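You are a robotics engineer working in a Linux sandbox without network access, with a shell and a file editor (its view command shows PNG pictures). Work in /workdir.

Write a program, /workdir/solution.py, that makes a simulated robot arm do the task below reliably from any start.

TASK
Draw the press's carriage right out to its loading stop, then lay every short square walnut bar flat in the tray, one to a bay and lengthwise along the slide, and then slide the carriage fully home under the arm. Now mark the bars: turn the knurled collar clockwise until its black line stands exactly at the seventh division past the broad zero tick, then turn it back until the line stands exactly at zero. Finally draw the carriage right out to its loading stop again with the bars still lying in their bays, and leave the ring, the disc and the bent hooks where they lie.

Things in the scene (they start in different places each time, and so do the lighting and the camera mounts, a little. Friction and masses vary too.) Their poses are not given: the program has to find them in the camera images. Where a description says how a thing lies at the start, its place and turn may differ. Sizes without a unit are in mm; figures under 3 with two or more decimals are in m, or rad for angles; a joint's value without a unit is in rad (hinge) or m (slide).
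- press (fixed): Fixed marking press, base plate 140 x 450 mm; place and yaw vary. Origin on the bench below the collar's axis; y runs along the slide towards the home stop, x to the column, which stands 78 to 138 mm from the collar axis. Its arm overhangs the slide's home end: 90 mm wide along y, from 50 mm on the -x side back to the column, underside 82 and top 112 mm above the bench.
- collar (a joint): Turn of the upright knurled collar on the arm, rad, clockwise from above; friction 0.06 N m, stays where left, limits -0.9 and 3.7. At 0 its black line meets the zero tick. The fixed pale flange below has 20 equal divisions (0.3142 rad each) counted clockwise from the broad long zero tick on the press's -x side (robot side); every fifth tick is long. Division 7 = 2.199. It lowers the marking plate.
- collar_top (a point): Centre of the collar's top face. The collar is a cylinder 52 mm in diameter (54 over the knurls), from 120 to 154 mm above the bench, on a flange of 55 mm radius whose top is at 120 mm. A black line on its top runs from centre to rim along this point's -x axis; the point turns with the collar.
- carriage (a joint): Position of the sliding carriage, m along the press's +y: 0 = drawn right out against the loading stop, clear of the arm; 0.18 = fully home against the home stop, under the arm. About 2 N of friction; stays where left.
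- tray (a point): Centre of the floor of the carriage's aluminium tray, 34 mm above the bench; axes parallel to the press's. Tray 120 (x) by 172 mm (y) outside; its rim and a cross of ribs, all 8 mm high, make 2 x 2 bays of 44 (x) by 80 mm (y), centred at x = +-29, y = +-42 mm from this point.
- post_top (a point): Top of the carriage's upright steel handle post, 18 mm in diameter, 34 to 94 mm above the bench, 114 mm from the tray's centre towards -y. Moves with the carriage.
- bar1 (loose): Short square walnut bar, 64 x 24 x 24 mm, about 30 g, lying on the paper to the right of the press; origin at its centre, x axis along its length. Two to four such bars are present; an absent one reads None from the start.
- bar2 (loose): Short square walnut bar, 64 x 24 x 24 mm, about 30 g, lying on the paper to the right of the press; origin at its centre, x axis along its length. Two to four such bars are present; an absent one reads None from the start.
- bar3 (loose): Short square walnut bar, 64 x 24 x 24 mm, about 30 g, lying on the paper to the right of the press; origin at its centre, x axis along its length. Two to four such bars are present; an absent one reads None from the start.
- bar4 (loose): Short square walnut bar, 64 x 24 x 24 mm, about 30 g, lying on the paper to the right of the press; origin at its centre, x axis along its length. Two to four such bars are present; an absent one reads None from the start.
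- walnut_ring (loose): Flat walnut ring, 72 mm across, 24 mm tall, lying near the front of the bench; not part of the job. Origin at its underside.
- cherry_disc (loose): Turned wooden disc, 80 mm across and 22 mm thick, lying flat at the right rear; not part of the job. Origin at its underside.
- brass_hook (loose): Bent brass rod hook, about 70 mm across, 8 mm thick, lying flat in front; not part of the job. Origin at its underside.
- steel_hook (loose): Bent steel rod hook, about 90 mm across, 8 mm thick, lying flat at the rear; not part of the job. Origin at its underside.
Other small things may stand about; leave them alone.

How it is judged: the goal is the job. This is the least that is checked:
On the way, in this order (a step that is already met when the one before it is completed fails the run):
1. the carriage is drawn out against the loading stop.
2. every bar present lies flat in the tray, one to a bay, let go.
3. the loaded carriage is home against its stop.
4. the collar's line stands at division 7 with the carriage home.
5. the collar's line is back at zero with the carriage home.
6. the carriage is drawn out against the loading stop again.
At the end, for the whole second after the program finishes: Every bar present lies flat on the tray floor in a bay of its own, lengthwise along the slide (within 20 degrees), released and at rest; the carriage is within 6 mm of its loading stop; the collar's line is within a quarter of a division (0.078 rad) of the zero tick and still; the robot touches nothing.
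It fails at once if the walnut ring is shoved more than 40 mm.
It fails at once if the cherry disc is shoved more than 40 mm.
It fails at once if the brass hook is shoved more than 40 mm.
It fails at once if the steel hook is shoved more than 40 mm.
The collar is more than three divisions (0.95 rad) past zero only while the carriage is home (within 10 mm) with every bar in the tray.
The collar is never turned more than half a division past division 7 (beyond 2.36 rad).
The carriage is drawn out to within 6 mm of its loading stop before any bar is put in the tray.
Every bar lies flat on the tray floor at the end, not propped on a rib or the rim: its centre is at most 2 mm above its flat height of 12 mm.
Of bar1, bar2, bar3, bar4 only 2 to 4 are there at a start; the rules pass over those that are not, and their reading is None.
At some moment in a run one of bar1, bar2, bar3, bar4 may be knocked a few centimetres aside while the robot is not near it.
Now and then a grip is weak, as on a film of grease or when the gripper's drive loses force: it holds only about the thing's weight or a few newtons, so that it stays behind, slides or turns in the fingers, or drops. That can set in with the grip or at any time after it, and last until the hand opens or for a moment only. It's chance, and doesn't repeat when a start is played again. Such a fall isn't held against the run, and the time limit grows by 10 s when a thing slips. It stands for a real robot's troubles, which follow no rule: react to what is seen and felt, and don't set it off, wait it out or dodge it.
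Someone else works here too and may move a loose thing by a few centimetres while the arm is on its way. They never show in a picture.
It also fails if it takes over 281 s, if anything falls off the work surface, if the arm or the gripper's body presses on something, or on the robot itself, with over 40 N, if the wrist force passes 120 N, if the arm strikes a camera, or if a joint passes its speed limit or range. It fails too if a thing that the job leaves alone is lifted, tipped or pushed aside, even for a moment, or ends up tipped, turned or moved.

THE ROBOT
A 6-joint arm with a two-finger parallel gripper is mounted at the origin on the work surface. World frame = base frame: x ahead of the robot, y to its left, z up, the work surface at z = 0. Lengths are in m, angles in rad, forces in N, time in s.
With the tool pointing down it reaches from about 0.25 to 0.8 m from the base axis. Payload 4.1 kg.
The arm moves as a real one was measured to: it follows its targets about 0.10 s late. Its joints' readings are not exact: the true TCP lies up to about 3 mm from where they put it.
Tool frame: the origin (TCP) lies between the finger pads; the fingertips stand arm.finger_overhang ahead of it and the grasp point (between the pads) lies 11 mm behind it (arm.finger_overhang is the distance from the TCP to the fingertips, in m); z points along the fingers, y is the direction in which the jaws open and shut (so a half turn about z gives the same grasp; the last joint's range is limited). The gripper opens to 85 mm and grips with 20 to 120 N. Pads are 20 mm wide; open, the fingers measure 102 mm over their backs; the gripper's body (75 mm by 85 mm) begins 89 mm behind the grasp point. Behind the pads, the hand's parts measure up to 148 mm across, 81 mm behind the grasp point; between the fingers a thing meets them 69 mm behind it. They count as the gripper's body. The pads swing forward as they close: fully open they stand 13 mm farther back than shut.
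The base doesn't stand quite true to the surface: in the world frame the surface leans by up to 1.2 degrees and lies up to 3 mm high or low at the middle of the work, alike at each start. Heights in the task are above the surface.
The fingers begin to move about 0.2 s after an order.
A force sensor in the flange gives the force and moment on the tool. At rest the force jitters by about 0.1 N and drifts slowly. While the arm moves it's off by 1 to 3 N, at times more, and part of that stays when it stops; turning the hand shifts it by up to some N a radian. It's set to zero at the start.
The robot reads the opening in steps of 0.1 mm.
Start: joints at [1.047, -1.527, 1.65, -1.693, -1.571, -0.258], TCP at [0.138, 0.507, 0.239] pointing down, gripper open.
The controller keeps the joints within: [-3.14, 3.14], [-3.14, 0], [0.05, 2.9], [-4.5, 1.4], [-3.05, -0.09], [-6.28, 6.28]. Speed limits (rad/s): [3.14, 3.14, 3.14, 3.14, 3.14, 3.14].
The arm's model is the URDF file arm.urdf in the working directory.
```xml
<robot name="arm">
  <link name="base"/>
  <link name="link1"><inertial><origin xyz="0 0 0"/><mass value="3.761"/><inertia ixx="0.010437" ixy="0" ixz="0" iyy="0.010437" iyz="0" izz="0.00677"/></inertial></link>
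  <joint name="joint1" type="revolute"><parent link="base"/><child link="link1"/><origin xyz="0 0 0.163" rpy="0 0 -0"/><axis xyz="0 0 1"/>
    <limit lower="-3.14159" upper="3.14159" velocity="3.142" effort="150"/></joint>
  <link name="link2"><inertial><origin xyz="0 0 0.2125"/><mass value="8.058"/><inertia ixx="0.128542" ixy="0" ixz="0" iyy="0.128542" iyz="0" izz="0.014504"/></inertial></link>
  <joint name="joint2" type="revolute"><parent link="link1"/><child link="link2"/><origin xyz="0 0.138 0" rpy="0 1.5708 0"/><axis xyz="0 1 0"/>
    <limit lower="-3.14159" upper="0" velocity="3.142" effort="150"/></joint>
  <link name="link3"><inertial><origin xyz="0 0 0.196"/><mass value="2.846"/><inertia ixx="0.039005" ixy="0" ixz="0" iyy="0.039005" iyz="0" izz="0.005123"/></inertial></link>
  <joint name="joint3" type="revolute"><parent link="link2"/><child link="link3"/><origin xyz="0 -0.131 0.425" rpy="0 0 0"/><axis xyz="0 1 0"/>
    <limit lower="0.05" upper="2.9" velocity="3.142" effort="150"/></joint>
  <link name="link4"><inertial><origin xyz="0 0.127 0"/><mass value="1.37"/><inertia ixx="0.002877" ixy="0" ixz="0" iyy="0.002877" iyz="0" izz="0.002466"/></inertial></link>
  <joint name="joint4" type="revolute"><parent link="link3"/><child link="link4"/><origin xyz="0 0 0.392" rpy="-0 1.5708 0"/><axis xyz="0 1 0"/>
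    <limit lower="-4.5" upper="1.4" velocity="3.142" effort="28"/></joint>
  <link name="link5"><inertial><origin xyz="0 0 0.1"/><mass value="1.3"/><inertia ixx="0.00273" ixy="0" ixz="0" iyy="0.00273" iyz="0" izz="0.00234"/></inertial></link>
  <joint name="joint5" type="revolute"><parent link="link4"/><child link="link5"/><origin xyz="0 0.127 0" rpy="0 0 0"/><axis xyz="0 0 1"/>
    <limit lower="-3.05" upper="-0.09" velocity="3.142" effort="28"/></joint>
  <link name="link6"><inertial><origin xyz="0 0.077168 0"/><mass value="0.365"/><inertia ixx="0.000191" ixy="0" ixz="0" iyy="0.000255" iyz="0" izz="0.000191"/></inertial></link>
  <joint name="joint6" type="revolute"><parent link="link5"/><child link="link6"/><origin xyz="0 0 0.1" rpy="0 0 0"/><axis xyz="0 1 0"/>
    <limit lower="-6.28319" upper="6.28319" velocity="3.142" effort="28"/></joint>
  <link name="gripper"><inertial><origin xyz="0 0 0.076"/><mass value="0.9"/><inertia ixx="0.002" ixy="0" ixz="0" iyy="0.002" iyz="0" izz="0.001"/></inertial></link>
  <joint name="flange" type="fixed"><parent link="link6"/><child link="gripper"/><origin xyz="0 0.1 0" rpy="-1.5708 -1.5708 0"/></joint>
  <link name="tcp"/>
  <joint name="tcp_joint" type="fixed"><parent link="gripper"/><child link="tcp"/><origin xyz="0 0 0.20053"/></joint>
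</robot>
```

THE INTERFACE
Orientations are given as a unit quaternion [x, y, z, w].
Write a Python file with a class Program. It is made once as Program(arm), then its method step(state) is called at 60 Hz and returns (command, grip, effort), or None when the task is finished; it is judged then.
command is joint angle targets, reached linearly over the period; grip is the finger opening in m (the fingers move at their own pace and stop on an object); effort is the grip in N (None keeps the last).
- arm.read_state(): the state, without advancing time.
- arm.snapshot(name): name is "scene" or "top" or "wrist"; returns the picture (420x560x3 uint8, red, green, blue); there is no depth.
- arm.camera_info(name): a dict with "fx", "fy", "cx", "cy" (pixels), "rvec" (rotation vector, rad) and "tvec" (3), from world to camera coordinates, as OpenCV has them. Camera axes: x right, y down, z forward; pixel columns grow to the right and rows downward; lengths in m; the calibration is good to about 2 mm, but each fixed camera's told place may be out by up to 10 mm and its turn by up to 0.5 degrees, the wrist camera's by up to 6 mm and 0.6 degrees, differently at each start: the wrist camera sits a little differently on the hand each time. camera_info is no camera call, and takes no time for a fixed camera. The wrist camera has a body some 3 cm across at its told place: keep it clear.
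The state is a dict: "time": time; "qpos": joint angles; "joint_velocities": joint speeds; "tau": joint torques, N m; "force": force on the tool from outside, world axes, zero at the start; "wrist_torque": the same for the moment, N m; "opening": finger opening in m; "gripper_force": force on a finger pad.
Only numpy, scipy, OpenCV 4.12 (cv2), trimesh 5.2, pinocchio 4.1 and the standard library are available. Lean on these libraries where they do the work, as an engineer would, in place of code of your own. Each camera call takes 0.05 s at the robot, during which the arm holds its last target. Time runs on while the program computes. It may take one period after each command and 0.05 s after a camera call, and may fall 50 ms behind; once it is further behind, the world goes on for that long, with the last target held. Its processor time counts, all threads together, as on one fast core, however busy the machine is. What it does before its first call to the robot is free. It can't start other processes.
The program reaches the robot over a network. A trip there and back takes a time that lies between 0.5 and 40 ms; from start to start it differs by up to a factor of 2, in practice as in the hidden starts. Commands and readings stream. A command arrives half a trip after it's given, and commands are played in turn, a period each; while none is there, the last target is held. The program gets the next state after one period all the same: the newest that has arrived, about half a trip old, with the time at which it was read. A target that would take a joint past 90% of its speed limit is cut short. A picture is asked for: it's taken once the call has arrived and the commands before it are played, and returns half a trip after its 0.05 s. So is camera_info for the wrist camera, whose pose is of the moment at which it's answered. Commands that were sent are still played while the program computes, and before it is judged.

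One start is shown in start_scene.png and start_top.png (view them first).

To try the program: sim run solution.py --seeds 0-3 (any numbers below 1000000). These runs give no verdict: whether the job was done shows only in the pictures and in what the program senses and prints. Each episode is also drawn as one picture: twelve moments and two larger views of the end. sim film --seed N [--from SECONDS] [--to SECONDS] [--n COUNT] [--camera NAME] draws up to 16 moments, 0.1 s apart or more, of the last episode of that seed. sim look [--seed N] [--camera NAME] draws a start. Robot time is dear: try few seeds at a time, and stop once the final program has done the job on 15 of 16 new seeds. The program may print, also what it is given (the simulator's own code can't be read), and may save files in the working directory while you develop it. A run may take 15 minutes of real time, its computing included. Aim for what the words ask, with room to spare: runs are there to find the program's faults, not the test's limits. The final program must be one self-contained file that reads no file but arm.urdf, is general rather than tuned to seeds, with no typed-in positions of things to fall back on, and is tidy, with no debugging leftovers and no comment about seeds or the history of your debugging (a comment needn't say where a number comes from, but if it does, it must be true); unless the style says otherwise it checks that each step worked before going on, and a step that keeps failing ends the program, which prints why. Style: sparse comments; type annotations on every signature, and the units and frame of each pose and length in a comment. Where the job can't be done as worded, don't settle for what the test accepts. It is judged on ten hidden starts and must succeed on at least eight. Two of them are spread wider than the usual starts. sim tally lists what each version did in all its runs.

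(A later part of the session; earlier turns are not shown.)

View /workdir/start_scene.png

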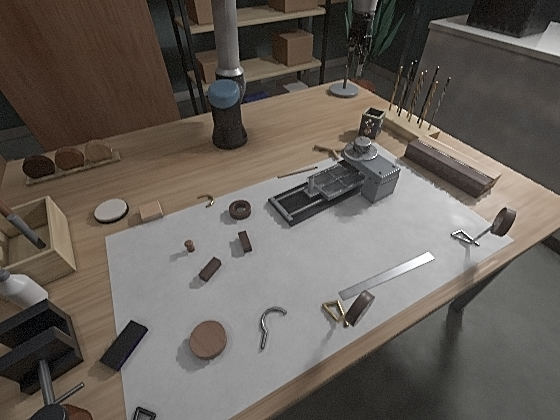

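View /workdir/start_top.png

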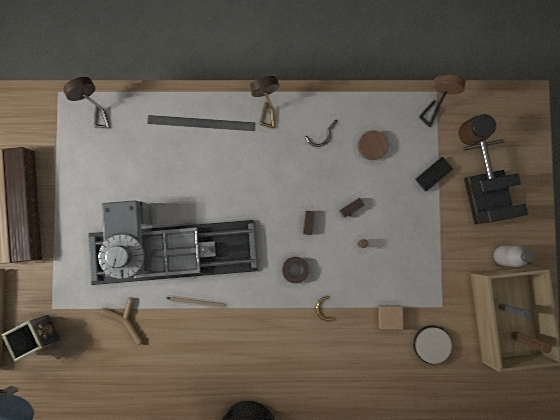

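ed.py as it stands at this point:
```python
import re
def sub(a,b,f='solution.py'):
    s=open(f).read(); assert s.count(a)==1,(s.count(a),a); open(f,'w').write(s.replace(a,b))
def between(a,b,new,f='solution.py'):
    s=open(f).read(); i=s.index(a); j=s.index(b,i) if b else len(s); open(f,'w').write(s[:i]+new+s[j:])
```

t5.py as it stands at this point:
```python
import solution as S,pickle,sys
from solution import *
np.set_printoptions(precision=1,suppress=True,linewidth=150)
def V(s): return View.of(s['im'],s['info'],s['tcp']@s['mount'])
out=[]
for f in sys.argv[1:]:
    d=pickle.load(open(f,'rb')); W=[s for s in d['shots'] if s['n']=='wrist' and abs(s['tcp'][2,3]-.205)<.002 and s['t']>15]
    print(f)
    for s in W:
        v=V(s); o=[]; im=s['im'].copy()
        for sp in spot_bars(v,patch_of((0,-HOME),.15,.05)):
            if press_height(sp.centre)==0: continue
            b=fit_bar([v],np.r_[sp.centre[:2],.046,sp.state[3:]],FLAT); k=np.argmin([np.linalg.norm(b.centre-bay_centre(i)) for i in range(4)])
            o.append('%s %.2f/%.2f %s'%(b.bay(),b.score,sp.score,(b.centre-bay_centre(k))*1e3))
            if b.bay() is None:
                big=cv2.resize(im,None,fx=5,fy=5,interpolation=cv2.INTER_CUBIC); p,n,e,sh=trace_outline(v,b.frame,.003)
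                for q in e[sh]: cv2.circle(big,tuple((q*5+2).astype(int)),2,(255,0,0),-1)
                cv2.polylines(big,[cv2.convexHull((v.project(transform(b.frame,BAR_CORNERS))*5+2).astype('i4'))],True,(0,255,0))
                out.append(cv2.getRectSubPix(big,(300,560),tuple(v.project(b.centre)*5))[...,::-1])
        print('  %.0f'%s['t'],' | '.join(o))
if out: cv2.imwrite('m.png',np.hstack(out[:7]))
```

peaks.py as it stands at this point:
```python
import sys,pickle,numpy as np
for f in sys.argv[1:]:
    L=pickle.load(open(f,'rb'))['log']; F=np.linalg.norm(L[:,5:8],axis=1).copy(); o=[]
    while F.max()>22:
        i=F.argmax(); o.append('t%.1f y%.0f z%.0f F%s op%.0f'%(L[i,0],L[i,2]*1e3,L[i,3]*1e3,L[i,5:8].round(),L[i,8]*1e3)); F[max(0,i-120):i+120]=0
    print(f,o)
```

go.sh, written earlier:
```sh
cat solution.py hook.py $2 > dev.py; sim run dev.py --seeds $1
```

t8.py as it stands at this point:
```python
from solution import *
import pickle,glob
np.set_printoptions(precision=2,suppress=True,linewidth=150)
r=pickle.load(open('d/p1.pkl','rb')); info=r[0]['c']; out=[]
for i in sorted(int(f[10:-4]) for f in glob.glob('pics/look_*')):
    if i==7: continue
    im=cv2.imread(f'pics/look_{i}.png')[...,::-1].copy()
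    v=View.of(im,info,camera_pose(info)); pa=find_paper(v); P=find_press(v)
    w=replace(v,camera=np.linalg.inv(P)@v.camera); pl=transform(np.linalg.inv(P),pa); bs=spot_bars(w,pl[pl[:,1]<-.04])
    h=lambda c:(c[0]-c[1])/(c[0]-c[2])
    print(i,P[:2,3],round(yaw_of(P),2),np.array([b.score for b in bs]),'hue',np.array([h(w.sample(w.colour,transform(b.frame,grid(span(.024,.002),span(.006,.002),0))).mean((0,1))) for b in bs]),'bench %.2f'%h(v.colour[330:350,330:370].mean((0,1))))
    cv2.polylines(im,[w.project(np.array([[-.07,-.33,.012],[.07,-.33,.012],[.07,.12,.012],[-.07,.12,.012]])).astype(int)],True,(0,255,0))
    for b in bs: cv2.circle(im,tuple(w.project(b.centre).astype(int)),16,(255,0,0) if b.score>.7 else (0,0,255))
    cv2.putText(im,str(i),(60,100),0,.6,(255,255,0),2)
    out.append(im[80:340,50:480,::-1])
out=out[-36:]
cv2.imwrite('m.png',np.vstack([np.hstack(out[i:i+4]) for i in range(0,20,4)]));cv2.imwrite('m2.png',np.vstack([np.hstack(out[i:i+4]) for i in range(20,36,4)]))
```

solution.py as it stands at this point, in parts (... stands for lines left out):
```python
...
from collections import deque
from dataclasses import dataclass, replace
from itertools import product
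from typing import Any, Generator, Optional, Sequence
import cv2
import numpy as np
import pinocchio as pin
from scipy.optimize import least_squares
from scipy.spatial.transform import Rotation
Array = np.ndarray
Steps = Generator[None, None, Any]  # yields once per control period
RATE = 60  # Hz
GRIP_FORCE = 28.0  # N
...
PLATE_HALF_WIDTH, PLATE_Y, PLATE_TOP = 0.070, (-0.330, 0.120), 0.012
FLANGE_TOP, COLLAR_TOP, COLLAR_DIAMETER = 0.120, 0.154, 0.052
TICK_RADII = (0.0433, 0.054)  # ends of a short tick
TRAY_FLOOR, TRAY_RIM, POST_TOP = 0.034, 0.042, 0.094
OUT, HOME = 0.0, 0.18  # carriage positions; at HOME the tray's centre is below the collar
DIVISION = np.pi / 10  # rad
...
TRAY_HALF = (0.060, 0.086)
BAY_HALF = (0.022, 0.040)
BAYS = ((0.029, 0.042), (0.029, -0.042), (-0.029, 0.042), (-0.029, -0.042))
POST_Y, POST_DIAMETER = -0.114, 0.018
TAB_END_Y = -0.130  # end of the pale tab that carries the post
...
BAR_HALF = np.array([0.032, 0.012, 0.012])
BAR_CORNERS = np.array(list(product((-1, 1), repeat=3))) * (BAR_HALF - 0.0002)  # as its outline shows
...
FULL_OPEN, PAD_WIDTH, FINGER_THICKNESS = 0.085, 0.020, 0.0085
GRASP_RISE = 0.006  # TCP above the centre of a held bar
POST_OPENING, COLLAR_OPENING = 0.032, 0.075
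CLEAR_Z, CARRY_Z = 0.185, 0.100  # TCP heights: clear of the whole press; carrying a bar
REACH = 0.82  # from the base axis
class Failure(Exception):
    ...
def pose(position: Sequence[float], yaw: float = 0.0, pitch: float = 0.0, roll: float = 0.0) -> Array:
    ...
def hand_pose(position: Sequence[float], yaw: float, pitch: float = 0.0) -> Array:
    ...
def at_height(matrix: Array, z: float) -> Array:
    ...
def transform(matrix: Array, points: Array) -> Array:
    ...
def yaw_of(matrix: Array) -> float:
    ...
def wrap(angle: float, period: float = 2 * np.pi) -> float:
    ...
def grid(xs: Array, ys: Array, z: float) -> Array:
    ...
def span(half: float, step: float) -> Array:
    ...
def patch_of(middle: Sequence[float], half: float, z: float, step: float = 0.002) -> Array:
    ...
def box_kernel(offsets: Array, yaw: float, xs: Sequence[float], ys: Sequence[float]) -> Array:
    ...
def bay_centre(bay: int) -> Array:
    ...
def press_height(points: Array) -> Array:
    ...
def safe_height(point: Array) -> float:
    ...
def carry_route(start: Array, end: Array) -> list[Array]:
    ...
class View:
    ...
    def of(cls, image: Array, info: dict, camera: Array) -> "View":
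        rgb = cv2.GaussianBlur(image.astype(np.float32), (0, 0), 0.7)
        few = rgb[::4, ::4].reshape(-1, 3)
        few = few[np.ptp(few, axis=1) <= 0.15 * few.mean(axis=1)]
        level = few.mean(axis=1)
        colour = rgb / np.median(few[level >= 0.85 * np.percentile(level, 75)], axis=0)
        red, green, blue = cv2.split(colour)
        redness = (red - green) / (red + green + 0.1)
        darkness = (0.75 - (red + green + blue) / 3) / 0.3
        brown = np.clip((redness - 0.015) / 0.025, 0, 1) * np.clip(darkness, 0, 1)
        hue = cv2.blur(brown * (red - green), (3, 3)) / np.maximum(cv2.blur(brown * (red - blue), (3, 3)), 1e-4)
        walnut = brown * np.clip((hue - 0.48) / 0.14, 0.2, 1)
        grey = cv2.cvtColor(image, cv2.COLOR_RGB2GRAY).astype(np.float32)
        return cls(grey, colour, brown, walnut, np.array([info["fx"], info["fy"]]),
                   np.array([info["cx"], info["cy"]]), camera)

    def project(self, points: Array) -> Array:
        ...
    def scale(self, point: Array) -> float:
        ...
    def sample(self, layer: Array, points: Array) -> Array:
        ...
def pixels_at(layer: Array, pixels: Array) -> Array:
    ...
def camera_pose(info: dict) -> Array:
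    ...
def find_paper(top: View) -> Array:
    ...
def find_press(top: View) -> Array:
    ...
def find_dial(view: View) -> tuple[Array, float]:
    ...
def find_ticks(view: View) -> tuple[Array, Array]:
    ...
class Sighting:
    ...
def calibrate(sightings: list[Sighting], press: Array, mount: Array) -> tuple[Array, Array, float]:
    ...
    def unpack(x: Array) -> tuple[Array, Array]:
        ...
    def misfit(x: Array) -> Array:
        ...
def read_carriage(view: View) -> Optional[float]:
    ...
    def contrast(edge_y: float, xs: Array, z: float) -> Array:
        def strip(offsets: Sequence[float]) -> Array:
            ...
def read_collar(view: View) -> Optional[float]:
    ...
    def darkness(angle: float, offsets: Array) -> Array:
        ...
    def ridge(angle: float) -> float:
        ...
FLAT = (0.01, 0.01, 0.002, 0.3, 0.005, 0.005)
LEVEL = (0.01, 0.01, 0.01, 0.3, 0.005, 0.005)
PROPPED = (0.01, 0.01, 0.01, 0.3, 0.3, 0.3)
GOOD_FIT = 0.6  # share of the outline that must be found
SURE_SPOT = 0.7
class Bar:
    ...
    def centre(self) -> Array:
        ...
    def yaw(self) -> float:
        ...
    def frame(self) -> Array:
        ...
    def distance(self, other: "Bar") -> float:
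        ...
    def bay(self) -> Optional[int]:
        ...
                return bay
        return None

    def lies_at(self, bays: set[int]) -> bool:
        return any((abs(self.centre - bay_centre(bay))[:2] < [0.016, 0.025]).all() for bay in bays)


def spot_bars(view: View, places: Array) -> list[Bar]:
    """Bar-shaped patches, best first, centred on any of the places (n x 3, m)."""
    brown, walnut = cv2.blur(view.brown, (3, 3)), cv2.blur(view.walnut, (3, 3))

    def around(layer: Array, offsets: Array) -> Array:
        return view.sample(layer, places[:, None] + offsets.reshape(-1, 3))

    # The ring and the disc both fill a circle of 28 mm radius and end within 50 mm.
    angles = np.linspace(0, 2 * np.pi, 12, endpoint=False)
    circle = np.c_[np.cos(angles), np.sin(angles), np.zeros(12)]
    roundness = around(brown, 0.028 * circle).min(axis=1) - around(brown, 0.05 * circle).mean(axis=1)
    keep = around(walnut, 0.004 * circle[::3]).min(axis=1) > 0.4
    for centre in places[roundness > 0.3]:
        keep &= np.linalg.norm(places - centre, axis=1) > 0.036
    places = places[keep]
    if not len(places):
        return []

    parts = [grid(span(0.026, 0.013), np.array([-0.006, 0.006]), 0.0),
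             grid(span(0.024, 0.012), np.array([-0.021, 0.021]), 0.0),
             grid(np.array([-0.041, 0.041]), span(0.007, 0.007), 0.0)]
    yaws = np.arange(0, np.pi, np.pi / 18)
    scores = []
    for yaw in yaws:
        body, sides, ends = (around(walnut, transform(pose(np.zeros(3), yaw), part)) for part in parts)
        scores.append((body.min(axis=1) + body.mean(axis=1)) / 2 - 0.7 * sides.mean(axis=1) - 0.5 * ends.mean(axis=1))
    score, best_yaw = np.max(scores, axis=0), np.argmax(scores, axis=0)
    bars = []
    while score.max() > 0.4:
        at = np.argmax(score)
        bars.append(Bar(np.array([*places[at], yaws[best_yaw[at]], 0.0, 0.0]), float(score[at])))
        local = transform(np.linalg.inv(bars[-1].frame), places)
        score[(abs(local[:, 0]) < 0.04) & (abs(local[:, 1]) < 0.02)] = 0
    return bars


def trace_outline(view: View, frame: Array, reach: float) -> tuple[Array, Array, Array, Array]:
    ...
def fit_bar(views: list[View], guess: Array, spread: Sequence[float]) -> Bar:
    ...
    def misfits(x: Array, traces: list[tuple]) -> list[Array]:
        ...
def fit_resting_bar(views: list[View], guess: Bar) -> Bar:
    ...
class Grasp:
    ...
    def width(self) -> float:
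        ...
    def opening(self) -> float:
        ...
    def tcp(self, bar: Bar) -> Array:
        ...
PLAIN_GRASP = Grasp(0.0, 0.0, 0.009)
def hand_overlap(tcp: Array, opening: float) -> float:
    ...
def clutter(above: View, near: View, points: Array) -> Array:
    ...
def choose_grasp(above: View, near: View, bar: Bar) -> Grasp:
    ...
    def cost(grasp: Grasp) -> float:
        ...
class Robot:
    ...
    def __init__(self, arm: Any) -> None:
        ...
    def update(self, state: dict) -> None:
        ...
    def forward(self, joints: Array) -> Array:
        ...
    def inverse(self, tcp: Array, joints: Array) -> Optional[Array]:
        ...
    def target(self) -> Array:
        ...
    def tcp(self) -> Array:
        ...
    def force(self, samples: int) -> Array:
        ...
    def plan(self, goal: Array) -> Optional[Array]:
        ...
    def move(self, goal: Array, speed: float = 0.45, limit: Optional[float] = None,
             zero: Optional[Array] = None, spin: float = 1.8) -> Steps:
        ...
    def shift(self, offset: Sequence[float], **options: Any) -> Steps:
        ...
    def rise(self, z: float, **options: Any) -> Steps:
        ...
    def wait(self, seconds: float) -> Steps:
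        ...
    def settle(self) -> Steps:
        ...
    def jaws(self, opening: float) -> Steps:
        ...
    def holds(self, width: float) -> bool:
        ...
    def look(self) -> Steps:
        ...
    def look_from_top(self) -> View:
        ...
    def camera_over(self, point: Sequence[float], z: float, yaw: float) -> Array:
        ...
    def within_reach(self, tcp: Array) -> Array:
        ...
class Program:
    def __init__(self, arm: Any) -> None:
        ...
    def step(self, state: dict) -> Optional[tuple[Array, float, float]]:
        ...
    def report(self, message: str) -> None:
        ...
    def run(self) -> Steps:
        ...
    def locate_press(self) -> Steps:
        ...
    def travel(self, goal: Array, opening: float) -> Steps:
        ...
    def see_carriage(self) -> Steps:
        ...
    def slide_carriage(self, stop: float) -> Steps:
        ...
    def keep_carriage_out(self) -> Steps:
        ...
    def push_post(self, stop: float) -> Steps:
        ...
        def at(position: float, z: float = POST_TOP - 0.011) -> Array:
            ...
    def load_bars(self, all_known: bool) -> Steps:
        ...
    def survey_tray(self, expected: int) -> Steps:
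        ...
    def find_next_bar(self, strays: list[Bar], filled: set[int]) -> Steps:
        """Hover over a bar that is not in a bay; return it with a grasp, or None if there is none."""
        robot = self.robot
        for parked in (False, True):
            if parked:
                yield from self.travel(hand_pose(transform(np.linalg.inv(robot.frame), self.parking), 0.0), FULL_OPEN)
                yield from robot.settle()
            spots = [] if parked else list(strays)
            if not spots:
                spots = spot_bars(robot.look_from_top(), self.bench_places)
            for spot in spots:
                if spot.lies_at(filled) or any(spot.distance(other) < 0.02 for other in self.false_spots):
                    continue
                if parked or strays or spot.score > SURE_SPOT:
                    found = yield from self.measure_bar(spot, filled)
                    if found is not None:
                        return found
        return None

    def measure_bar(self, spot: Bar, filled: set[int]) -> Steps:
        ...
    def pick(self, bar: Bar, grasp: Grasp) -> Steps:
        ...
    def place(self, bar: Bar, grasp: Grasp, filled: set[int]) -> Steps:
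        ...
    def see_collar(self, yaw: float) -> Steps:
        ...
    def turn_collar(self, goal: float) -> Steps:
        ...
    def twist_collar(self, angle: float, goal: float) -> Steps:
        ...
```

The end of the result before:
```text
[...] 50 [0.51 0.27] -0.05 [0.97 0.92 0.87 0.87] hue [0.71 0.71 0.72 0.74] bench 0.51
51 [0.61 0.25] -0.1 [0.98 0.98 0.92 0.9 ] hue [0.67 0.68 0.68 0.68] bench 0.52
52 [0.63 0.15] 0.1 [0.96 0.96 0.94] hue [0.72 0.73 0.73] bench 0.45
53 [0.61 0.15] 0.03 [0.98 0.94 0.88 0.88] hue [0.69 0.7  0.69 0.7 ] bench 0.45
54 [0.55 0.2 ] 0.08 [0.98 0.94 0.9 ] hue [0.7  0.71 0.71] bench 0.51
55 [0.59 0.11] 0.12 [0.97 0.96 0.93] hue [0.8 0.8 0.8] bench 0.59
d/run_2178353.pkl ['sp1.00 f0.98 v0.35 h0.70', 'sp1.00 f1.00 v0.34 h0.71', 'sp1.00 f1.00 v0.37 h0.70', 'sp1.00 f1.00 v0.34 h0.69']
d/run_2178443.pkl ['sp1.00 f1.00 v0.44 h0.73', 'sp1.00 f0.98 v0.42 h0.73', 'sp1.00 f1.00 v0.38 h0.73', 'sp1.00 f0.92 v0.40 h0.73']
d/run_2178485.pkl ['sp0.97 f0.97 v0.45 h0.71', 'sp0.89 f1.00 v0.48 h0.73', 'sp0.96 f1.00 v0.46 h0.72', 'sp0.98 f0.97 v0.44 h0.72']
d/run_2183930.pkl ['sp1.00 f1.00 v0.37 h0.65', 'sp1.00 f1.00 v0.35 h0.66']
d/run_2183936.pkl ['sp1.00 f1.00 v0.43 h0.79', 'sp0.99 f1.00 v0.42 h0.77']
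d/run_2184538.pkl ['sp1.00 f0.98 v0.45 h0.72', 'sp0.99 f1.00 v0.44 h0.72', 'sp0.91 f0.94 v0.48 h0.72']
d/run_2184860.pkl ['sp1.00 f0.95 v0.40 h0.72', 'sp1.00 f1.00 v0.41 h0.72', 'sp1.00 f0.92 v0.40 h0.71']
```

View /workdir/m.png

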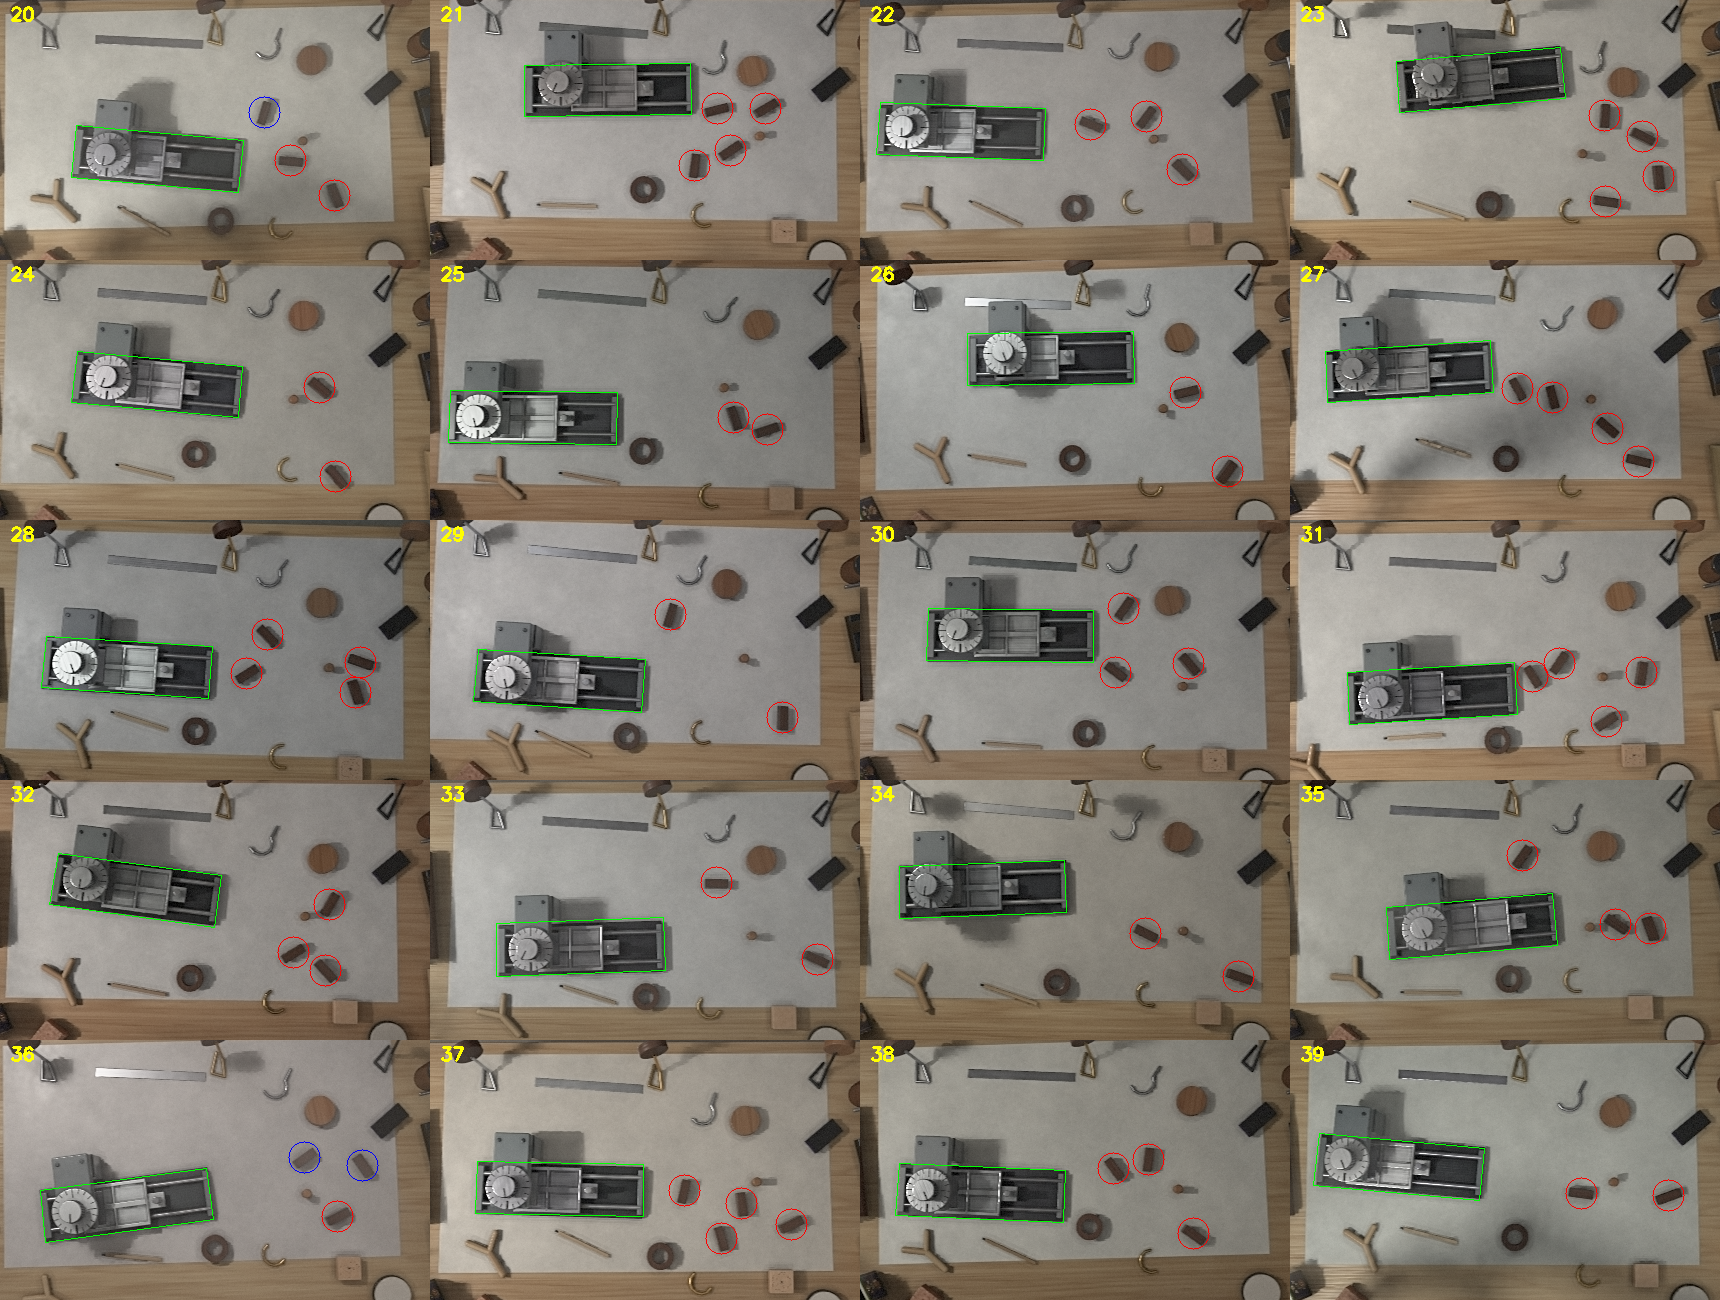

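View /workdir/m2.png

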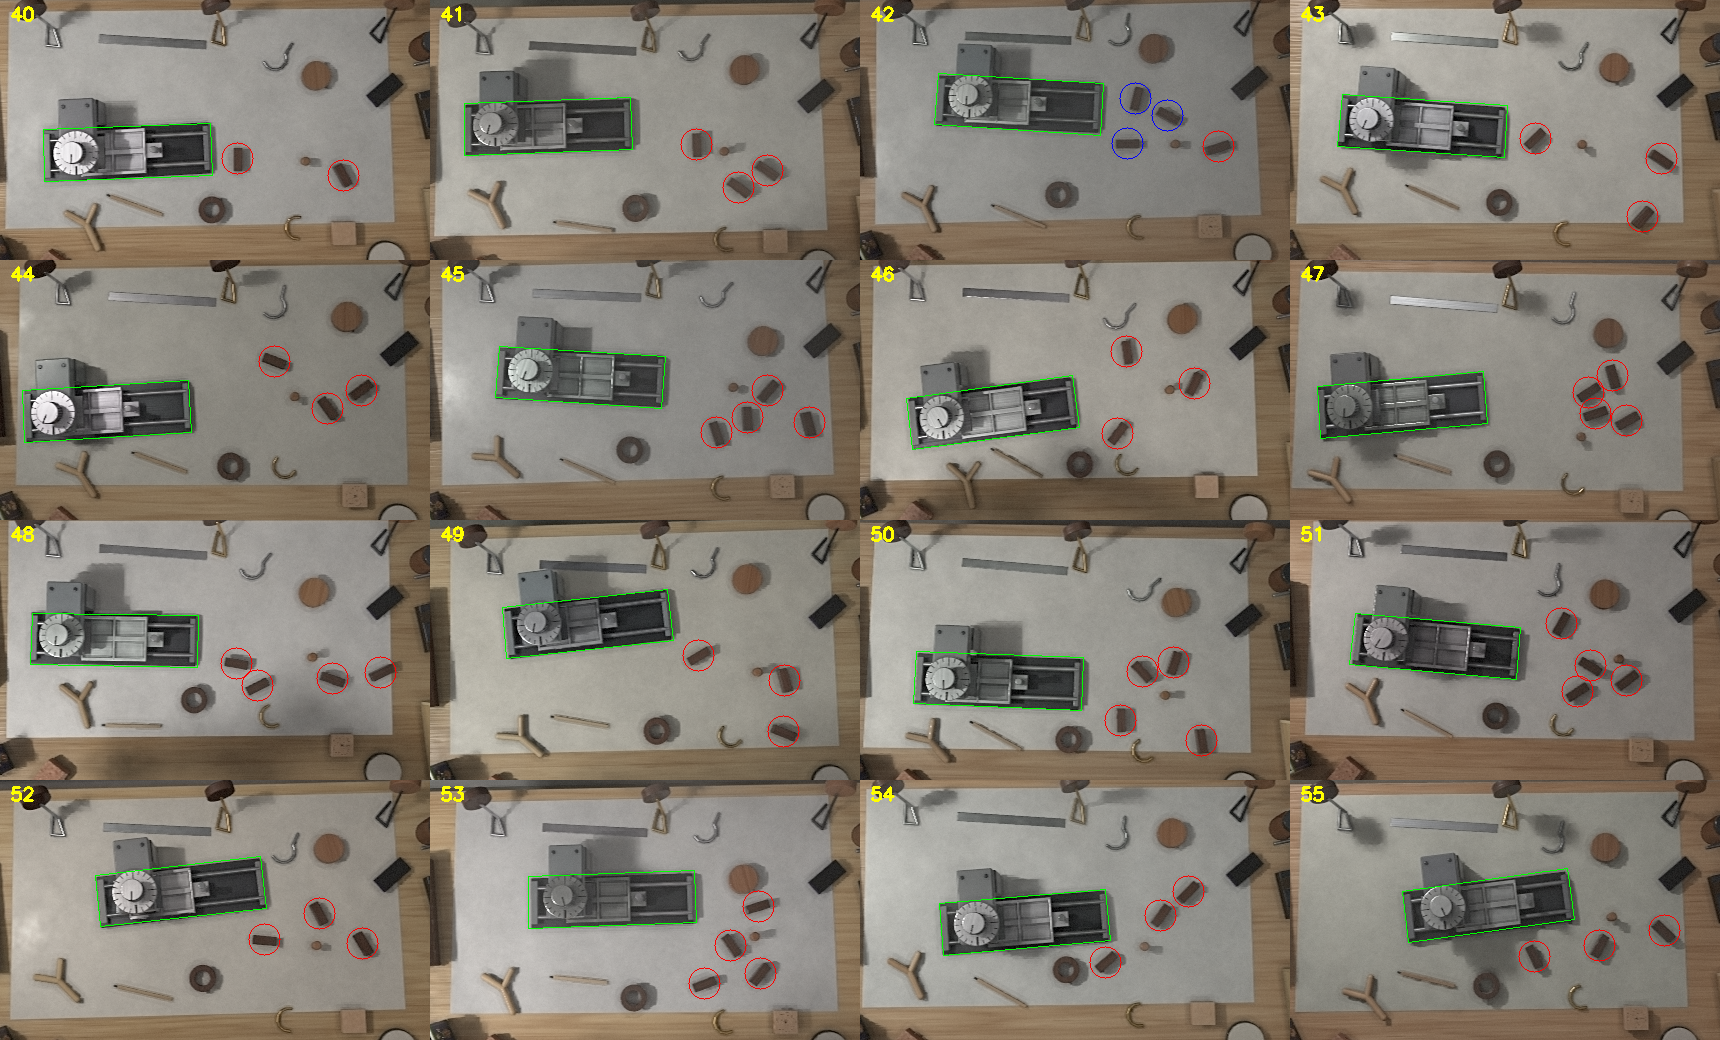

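```bash
cd /workdir; python3 - <<'E'
from ed import *
between('        redness = ','        grey = cv2.cvtColor','''        redness = np.clip(((red - green) / (red + green + 0.1) - 0.012) / 0.02, 0, 1)
        level = (red + green + blue) / 3
        hue = cv2.blur(redness * (red - green), (3, 3)) / np.maximum(cv2.blur(redness * (red - blue), (3, 3)), 1e-4)
        brown = redness * np.clip((0.75 - level) / 0.3, 0, 1)
        walnut = np.maximum(redness * np.clip((hue - 0.5) / 0.13, 0, 1) * np.clip((0.95 - level) / 0.3, 0, 1), 0.2 * brown)
''')
sub("roundness = around(brown, 0.028 * circle).min(axis=1) - around(brown, 0.05 * circle).mean(axis=1)","roundness = around(wood, 0.028 * circle).min(axis=1) - around(wood, 0.05 * circle).mean(axis=1)")
sub("brown, walnut = cv2.blur(view.brown, (3, 3)), cv2.blur(view.walnut, (3, 3))","wood, walnut = cv2.blur(np.maximum(view.brown, view.walnut), (3, 3)), cv2.blur(view.walnut, (3, 3))")
sub("'bench %.2f'%h(v.colour[330:350,330:370].mean((0,1)))","w.sample(w.colour,transform(bs[-1].frame,grid(span(.024,.002),span(.006,.002),0))).mean((0,1))","t8.py")
E
python3 t8.py | sed 's/hue.*\] \[/ [/'; python3 t7.py; python3 t5.py $(ls d/run_*|tail -7) | grep -c None;  python3 t5.py $(ls d/run_*|tail -7) | grep None
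```

```text
1 [0.56 0.33] -0.12 [0.98 0.98 0.98 0.97]  [0.4  0.32 0.28]
2 [0.53 0.31] 0.1 [0.97 0.96 0.96 0.94]  [0.41 0.34 0.31]
3 [0.54 0.3 ] -0.12 [0.98 0.96 0.96 0.96]  [0.43 0.34 0.31]
4 [0.56 0.21] -0.03 [0.99 0.95 0.94]  [0.43 0.34 0.31]
5 [0.6  0.19] -0.12 [0.99 0.98 0.96]  [0.48 0.4  0.36]
6 [0.62 0.2 ] -0.05 [0.91 0.91]  [0.38 0.31 0.27]
8 [0.69 0.13] -0.05 [0.89 0.88]  [0.51 0.46 0.44]
9 [0.66 0.29] -0.1 [0.99 0.96 0.95 0.94]  [0.4  0.31 0.27]
10 [0.55 0.32] 0.03 [0.97 0.96 0.95 0.42]  [0.67 0.52 0.42]
11 [0.53 0.32] 0.08 [1.   0.97 0.97 0.93]  [0.42 0.33 0.3 ]
12 [0.66 0.28] -0.12 [0.98 0.94 0.92 0.9 ]  [0.47 0.4  0.38]
13 [0.6  0.17] -0.12 [0.99 0.98 0.96 0.94]  [0.45 0.37 0.35]
14 [0.53 0.21] -0.1 [0.97 0.94 0.94 0.8  0.42]  [0.68 0.53 0.43]
15 [0.56 0.33] -0.05 [0.98 0.98 0.96]  [0.54 0.46 0.43]
16 [0.57 0.33] 0.05 [0.98 0.96 0.96 0.93]  [0.45 0.37 0.34]
17 [0.6  0.33] -0.15 [0.98 0.97 0.95 0.92]  [0.5  0.44 0.42]
18 [0.65 0.22] -0.03 [0.99 0.99 0.98 0.9 ]  [0.44 0.34 0.29]
19 [0.64 0.08] -0.05 [0.99 0.97]  [0.55 0.47 0.44]
20 [0.52 0.22] -0.1 [0.93 0.93 0.87]  [0.52 0.47 0.45]
21 [0.7  0.16] 0.0 [0.99 0.99 0.95 0.95]  [0.41 0.33 0.29]
22 [0.59 0.37] -0.05 [0.96 0.93 0.91]  [0.48 0.42 0.39]
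23 [0.72 0.13] 0.08 [0.99 0.99 0.99 0.93]  [0.39 0.31 0.29]
24 [0.61 0.22] -0.1 [0.94 0.91 0.46]  [0.75 0.56 0.46]
25 [0.52 0.36] -0.03 [0.99 0.98]  [0.4  0.33 0.31]
26 [0.67 0.13] 0.0 [0.98 0.79]  [0.38 0.29 0.25]
27 [0.63 0.32] 0.05 [0.98 0.98 0.96 0.95]  [0.32 0.24 0.2 ]
28 [0.55 0.3 ] -0.08 [0.98 0.97 0.94 0.93]  [0.4  0.31 0.27]
29 [0.52 0.29] -0.08 [0.99 0.96]  [0.42 0.35 0.32]
30 [0.63 0.24] -0.03 [0.98 0.96 0.93]  [0.45 0.36 0.33]
31 [0.47 0.26] 0.05 [0.98 0.97 0.96 0.96]  [0.45 0.37 0.33]
32 [0.66 0.27] -0.15 [0.99 0.98 0.97]  [0.43 0.33 0.28]
33 [0.49 0.24] 0.03 [0.97 0.95]  [0.45 0.38 0.34]
34 [0.64 0.31] 0.03 [1.   0.94]  [0.42 0.33 0.3 ]
35 [0.54 0.15] 0.08 [0.96 0.95 0.92]  [0.43 0.33 0.3 ]
36 [0.48 0.3 ] 0.12 [0.97 0.93 0.92]  [0.63 0.58 0.56]
37 [0.54 0.29] -0.03 [0.99 0.98 0.98 0.98]  [0.46 0.38 0.35]
38 [0.53 0.31] -0.05 [0.98 0.97 0.96]  [0.45 0.35 0.32]
39 [0.61 0.35] -0.1 [0.97 0.95]  [0.41 0.32 0.28]
40 [0.53 0.3 ] 0.03 [0.95 0.94]  [0.42 0.33 0.3 ]
41 [0.6  0.32] 0.03 [0.98 0.97 0.94]  [0.53 0.46 0.44]
42 [0.67 0.21] -0.08 [0.89 0.88 0.87 0.84]  [0.53 0.48 0.46]
43 [0.61 0.28] -0.08 [0.98 0.92 0.83]  [0.42 0.34 0.31]
44 [0.53 0.35] 0.05 [0.96 0.96 0.96]  [0.45 0.36 0.33]
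45 [0.63 0.24] -0.08 [0.94 0.93 0.92 0.89]  [0.47 0.41 0.38]
46 [0.52 0.28] 0.12 [0.99 0.99 0.97]  [0.48 0.38 0.34]
47 [0.54 0.34] 0.08 [0.98 0.98 0.97 0.92]  [0.46 0.39 0.37]
48 [0.62 0.33] -0.03 [0.99 0.98 0.98 0.9 ]  [0.4  0.33 0.3 ]
49 [0.65 0.22] 0.1 [0.98 0.95 0.94 0.43]  [0.7  0.53 0.43]
50 [0.51 0.27] -0.05 [0.97 0.95 0.95 0.87]  [0.43 0.34 0.31]
51 [0.61 0.25] -0.1 [0.99 0.98 0.98 0.94]  [0.4  0.32 0.29]
52 [0.63 0.15] 0.1 [0.98 0.94 0.93]  [0.38 0.29 0.26]
53 [0.61 0.15] 0.03 [0.99 0.98 0.94 0.94]  [0.46 0.38 0.35]
54 [0.55 0.2 ] 0.08 [0.98 0.98 0.95]  [0.47 0.38 0.34]
55 [0.59 0.11] 0.12 [0.99 0.98 0.97]  [0.46 0.39 0.37]
d/run_2178353.pkl ['sp1.00 f1.00 v0.35 h0.70', 'sp1.00 f1.00 v0.34 h0.71', 'sp1.00 f1.00 v0.37 h0.70', 'sp1.00 f1.00 v0.34 h0.69']
d/run_2178443.pkl ['sp1.00 f1.00 v0.44 h0.73', 'sp1.00 f0.98 v0.42 h0.73', 'sp1.00 f1.00 v0.38 h0.73', 'sp1.00 f0.92 v0.40 h0.73']
d/run_2178485.pkl ['sp1.00 f0.97 v0.45 h0.71', 'sp1.00 f1.00 v0.48 h0.73', 'sp1.00 f1.00 v0.46 h0.72', 'sp0.97 f0.91 v0.44 h0.72']
d/run_2183930.pkl ['sp1.00 f1.00 v0.37 h0.65', 'sp1.00 f1.00 v0.35 h0.66']
d/run_2183936.pkl ['sp1.00 f1.00 v0.43 h0.79', 'sp1.00 f1.00 v0.42 h0.77']
d/run_2184538.pkl ['sp1.00 f0.98 v0.45 h0.72', 'sp1.00 f0.98 v0.44 h0.72', 'sp1.00 f0.92 v0.48 h0.72']
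d/run_2184860.pkl ['sp1.00 f0.95 v0.40 h0.72', 'sp1.00 f1.00 v0.41 h0.72', 'sp1.00 f0.92 v0.40 h0.71']
4
  102 1 0.92/1.00 [ 2.6  0.9 -0.2] | None 0.66/1.00 [ 9.7 -6.4 -0.6]
  55 1 0.91/1.00 [1.5 1.4 0.2] | None 0.94/1.00 [-3.1  8.6  0.1]
  56 1 0.98/1.00 [1.2 1.3 1.8] | None 0.83/1.00 [-4.1  9.8 -1. ]
  57 1 0.81/1.00 [3.2 0.9 0.4] | None 0.83/1.00 [-3.2  8.7 -0.2]
```

```bash
cd /workdir; python3 - <<'E'
from ed import *
sub('def spot_bars(view: View, places: Array) -> list[Bar]:','def spot_bars(view: View, places: Array, least_score: float = 0.28) -> list[Bar]:')
sub('while score.max() > 0.4:','while score.max() > least_score:')
sub('spot_bars(robot.look_from_top(), self.bench_places)','spot_bars(robot.look_from_top(), self.bench_places, 0.5)')
E
cat > stress.py <<'E'

_Q=Program
_cg=choose_grasp
_force=[]
def choose_grasp(a,n,b):
    return _force.pop() if _force else _cg(a,n,b)
class Program(_Q):
    def run(s):
        yield from s.locate_press()
        x=s.robot.frame[0,3]
        # x, y, TCP z, yaw of a deliberate release, per placement
        if x<.54: s.plan=[(.044,-.138,.066,-1.57),None,(.029,-.205,.066,-1.57),None,(0.,-.15,.1,-1.0),None,None]
        elif x<.58: s.plan=[None,(-.095,-.2,.08,-1.5),None,(0.,-.085,.1,-.1),None,(.02,-.2,.1,-.5)]
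        else: s.plan=[None,None,None,(0.,-.138,.07,-1.57),None,(-.02,-.27,.1,-.3)]; _force.append(Grasp(np.pi/2,0.,.008))
        try:
            yield from s.slide_carriage(OUT)
            s.robot.frame=s.robot.frame@pose([0,s.carriage,0])
            yield from s.load_bars(False); yield from s.keep_carriage_out(); s.report('loaded')
        except Failure as f: s.report(str(f))
    def place(s,bar,g,filled):
        p=s.plan.pop(0) if s.plan else None
        if p is None: return (yield from super().place(bar,g,filled))
        r=s.robot; yield from r.rise(.14); yield from r.move(hand_pose([p[0],p[1],.14],p[3])); yield from r.move(hand_pose(p[:3],p[3]),speed=.05,limit=5.)
        s.report('TEST drop %s'%(p,)); yield from r.jaws(g.width+.01); yield from r.rise(.13); return False
E
bash go.sh 0,2,7 stress.py; python3 peaks.py $(ls -t d/run_*|head -3)
```

```text
seed 0: ran (148.92 s, 3.49 s of it while the program computed)
  peaks (forces smoothed over 0.04 s; joint_speed as a share of its limit): {'wrist_N': 33.78, 'joint_speed': 0.57}; upsets: ['bar1 knocked at 49.5 s']
  printed:
      10.1 s  press found from 7 views, misfit 0.11 px
       press [0.5488 0.3234 0.0028] [ 0.0127  0.0016 -0.1129] mount [ 0.0024 -0.0024  0.0031] [0.002  0.0042 0.0129]
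      21.2 s  carriage seen at -2.0 mm, stop felt
      23.1 s  bars in their bays: 0, astray on the press: 0
       bar [-0.0536 -0.4115  0.0134  2.2873 -0.0001  0.0016] 1.0 spot 0.99 0.005 [0.    0.    0.009]
       lowest z near end 57.7
      38.4 s  bars in their bays: 1, astray on the press: 0
       bar [ 0.1149 -0.7247  0.0125  1.9503 -0.0002  0.0035] 1.0 spot 0.98 0.003 [0.    0.    0.009]
      49.6 s  TEST drop (-0.095, -0.2, 0.08, -1.5)
      52.4 s  bars in their bays: 1, astray on the press: 0
       bar [-0.0611 -0.6005  0.0125  0.1746  0.0002  0.0019] 1.0 spot 0.99 0.004 [0.    0.    0.009]
      60.3 s  the grip on the bar did not hold
      63.7 s  bars in their bays: 1, astray on the press: 0
       bar [-0.0611 -0.6012  0.0124  0.1683  0.0003  0.003 ] 1.0 spot 0.97 0.004 [0.    0.    0.009]
       lowest z near end 51.4
      79.8 s  bars in their bays: 2, astray on the press: 0
       bar [ 0.1014 -0.5136  0.0126  1.794   0.      0.0034] 1.0 spot 0.93 0.006 [0.    0.    0.009]
      89.8 s  TEST drop (0.0, -0.085, 0.1, -0.1)
      93.1 s  bars in their bays: 2, astray on the press: 0
       bar [-0.0839 -0.1874  0.026   1.5658  0.4207  0.0903] 0.81 spot 0.99 0.008 [1.5708 0.     0.008 ]
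     104.0 s  the grip on the bar did not hold
     107.6 s  bars in their bays: 2, astray on the press: 0
       bar [-0.0842 -0.1484  0.0123  1.5824  0.0004  0.0008] 0.86 spot 0.97 0.006 [1.5708 0.     0.008 ]
     119.0 s  the grip on the bar did not hold
     122.6 s  bars in their bays: 2, astray on the press: 0
       bar [-0.0833 -0.1347  0.0124  1.5732 -0.0047 -0.1403] 0.94 spot 0.93 0.007 [1.5708 0.     0.008 ]
       lowest z near end 52.8
     143.3 s  bars in their bays: 3, astray on the press: 0
     147.6 s  loaded
    d/run_2194098.pkl
seed 2: ran (181.87 s, 5.35 s of it while the program computed)
  peaks (forces smoothed over 0.04 s; joint_speed as a share of its limit): {'wrist_N': 34.67, 'joint_speed': 0.56}; upsets: ['bar1 was moved 19 mm at 56.0 s', 'bar4 knocked at 68.5 s']
  printed:
      10.2 s  press found from 7 views, misfit 0.11 px
       press [0.5225 0.3078 0.0026] [ 0.0112  0.0012 -0.0957] mount [ 0.0039 -0.0003  0.0007] [ 0.0001 -0.0057  0.0036]
      21.5 s  carriage seen at -2.0 mm, stop felt
      23.5 s  bars in their bays: 0, astray on the press: 0
       bar [ 0.0918 -0.4286  0.0119  1.1039 -0.0001  0.0025] 0.97 spot 0.96 0.008 [0.    0.    0.009]
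      34.2 s  TEST drop (0.044, -0.138, 0.066, -1.57)
      36.9 s  bars in their bays: 1, astray on the press: 0
       bar [-0.0426 -0.4661  0.0126  2.4812 -0.0005  0.0018] 1.0 spot 0.96 0.005 [0.    0.    0.009]
       lowest z near end 52.3
      52.9 s  bars in their bays: 2, astray on the press: 0
       bar [ 0.036  -0.615   0.0117  1.2873 -0.      0.0036] 0.92 spot 0.96 0.006 [0.    0.    0.009]
      63.5 s  TEST drop (0.029, -0.205, 0.066, -1.57)
      67.3 s  bars in their bays: 2, astray on the press: 0
       bar [ 0.1257 -0.7403  0.0117  0.8473  0.      0.0041] 0.98 spot 0.91 0.009 [0.    0.    0.009]
       lowest z near end 82.0
      84.3 s  bars in their bays: 2, astray on the press: 2
       bar [-0.0273 -0.1317  0.0788  1.5466  0.549  -0.0426] 0.68 spot 0.77 0.023 [0.    0.021 0.009]
      97.1 s  TEST drop (0.0, -0.15, 0.1, -1.0)
     102.1 s  bars in their bays: 2, astray on the press: 2
       bar [-0.0385 -0.1552  0.0508  1.5896  0.1841  0.1224] 0.68 spot 0.75 0.005 [1.5708 0.     0.008 ]
       lowest z near end 87.6
     123.8 s  bars in their bays: 3, astray on the press: 1
       bar [-0.0086 -0.1755  0.0543  1.5234  0.0011  0.0023] 0.86 spot 0.91 0.001 [1.5708 0.     0.008 ]
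     135.1 s  the grip on the bar did not hold
     140.8 s  bars in their bays: 2, astray on the press: 2
       bar [ 0.0247 -0.1381  0.0486  1.5985  0.1608  0.0111] 0.8 spot 0.86 0.006 [0.    0.021 0.005]
       lowest z near end 51.4
     159.7 s  bars in their bays: 3, astray on the press: 1
       bar [-0.0046 -0.1707  0.0544  1.4501  0.0007  0.0001] 0.88 spot 0.89 0.002 [1.5708 0.     0.008 ]
       lowest z near end 53.1
     178.4 s  bars in their bays: 4, astray on the press: 0
     180.5 s  loaded
    d/run_2195314.pkl
seed 7: ran (106.62 s, 3.11 s of it while the program computed)
  peaks (forces smoothed over 0.04 s; joint_speed as a share of its limit): {'wrist_N': 10.3, 'joint_speed': 0.56}; upsets: ['bar2 knocked at 32.5 s']
  printed:
      10.3 s  press found from 7 views, misfit 0.13 px
       press [0.6436 0.3254 0.0024] [ 0.011   0.0014 -0.0631] mount [-0.0007  0.0026  0.0025] [ 0.0045 -0.0059  0.0139]
      20.7 s  carriage seen at -1.0 mm, stop felt
      22.5 s  bars in their bays: 0, astray on the press: 0
       bar [-0.0873 -0.5485  0.012   0.5896  0.0006  0.    ] 0.98 spot 0.98 0.002 [1.5708 0.     0.008 ]
       lowest z near end 51.9
      41.1 s  bars in their bays: 1, astray on the press: 0
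       bar [-0.101  -0.4582  0.0117  0.3159  0.0005  0.0016] 0.98 spot 0.98 0.002 [0.    0.    0.009]
       lowest z near end 51.3
      57.2 s  bars in their bays: 2, astray on the press: 0
       bar [-0.1528 -0.7179  0.0129  1.7977  0.0001  0.0019] 0.94 spot 0.77 0.002 [0.    0.    0.009]
       lowest z near end 52.6
      73.6 s  bars in their bays: 3, astray on the press: 0
       bar [-0.1616 -0.7847  0.013   1.4386  0.0004  0.0005] 0.95 spot 0.93 0.001 [0.    0.    0.009]
      85.3 s  TEST drop (0.0, -0.138, 0.07, -1.57)
      90.0 s  bars in their bays: 1, astray on the press: 0
      96.4 s  bars in their bays: 1, astray on the press: 0
     102.9 s  bars in their bays: 1, astray on the press: 0
     105.1 s  a bar is missing, or lies so that it cannot be measured
    d/run_2192789.pkl
seed 0 drawn, picture: /workdir/pics/film_14_0.png
seed 2 drawn, picture: /workdir/pics/film_14_2.png
seed 7 drawn, picture: /workdir/pics/film_14_7.png
3 run
d/run_2195314.pkl ['t63.5 y-205 z73 F[-9.  0. 47.] op22', 't150.2 y-117 z51 F[-20.  -1.  19.] op23', 't117.5 y-138 z88 F[-8.  1. 26.] op62', 't170.1 y-171 z61 F[-8. -3. 23.] op62', 't134.2 y-175 z60 F[-7. -1. 23.] op62']
d/run_2194098.pkl ['t103.7 y-188 z34 F[ 3. -4. 39.] op22', 't133.2 y-135 z18 F[-13.  -9.  25.] op62', 't117.8 y-148 z18 F[-13.  -8.  25.] op62']
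d/run_2192789.pkl ['t30.5 y-549 z18 F[-8.  1. 23.] op62']
```

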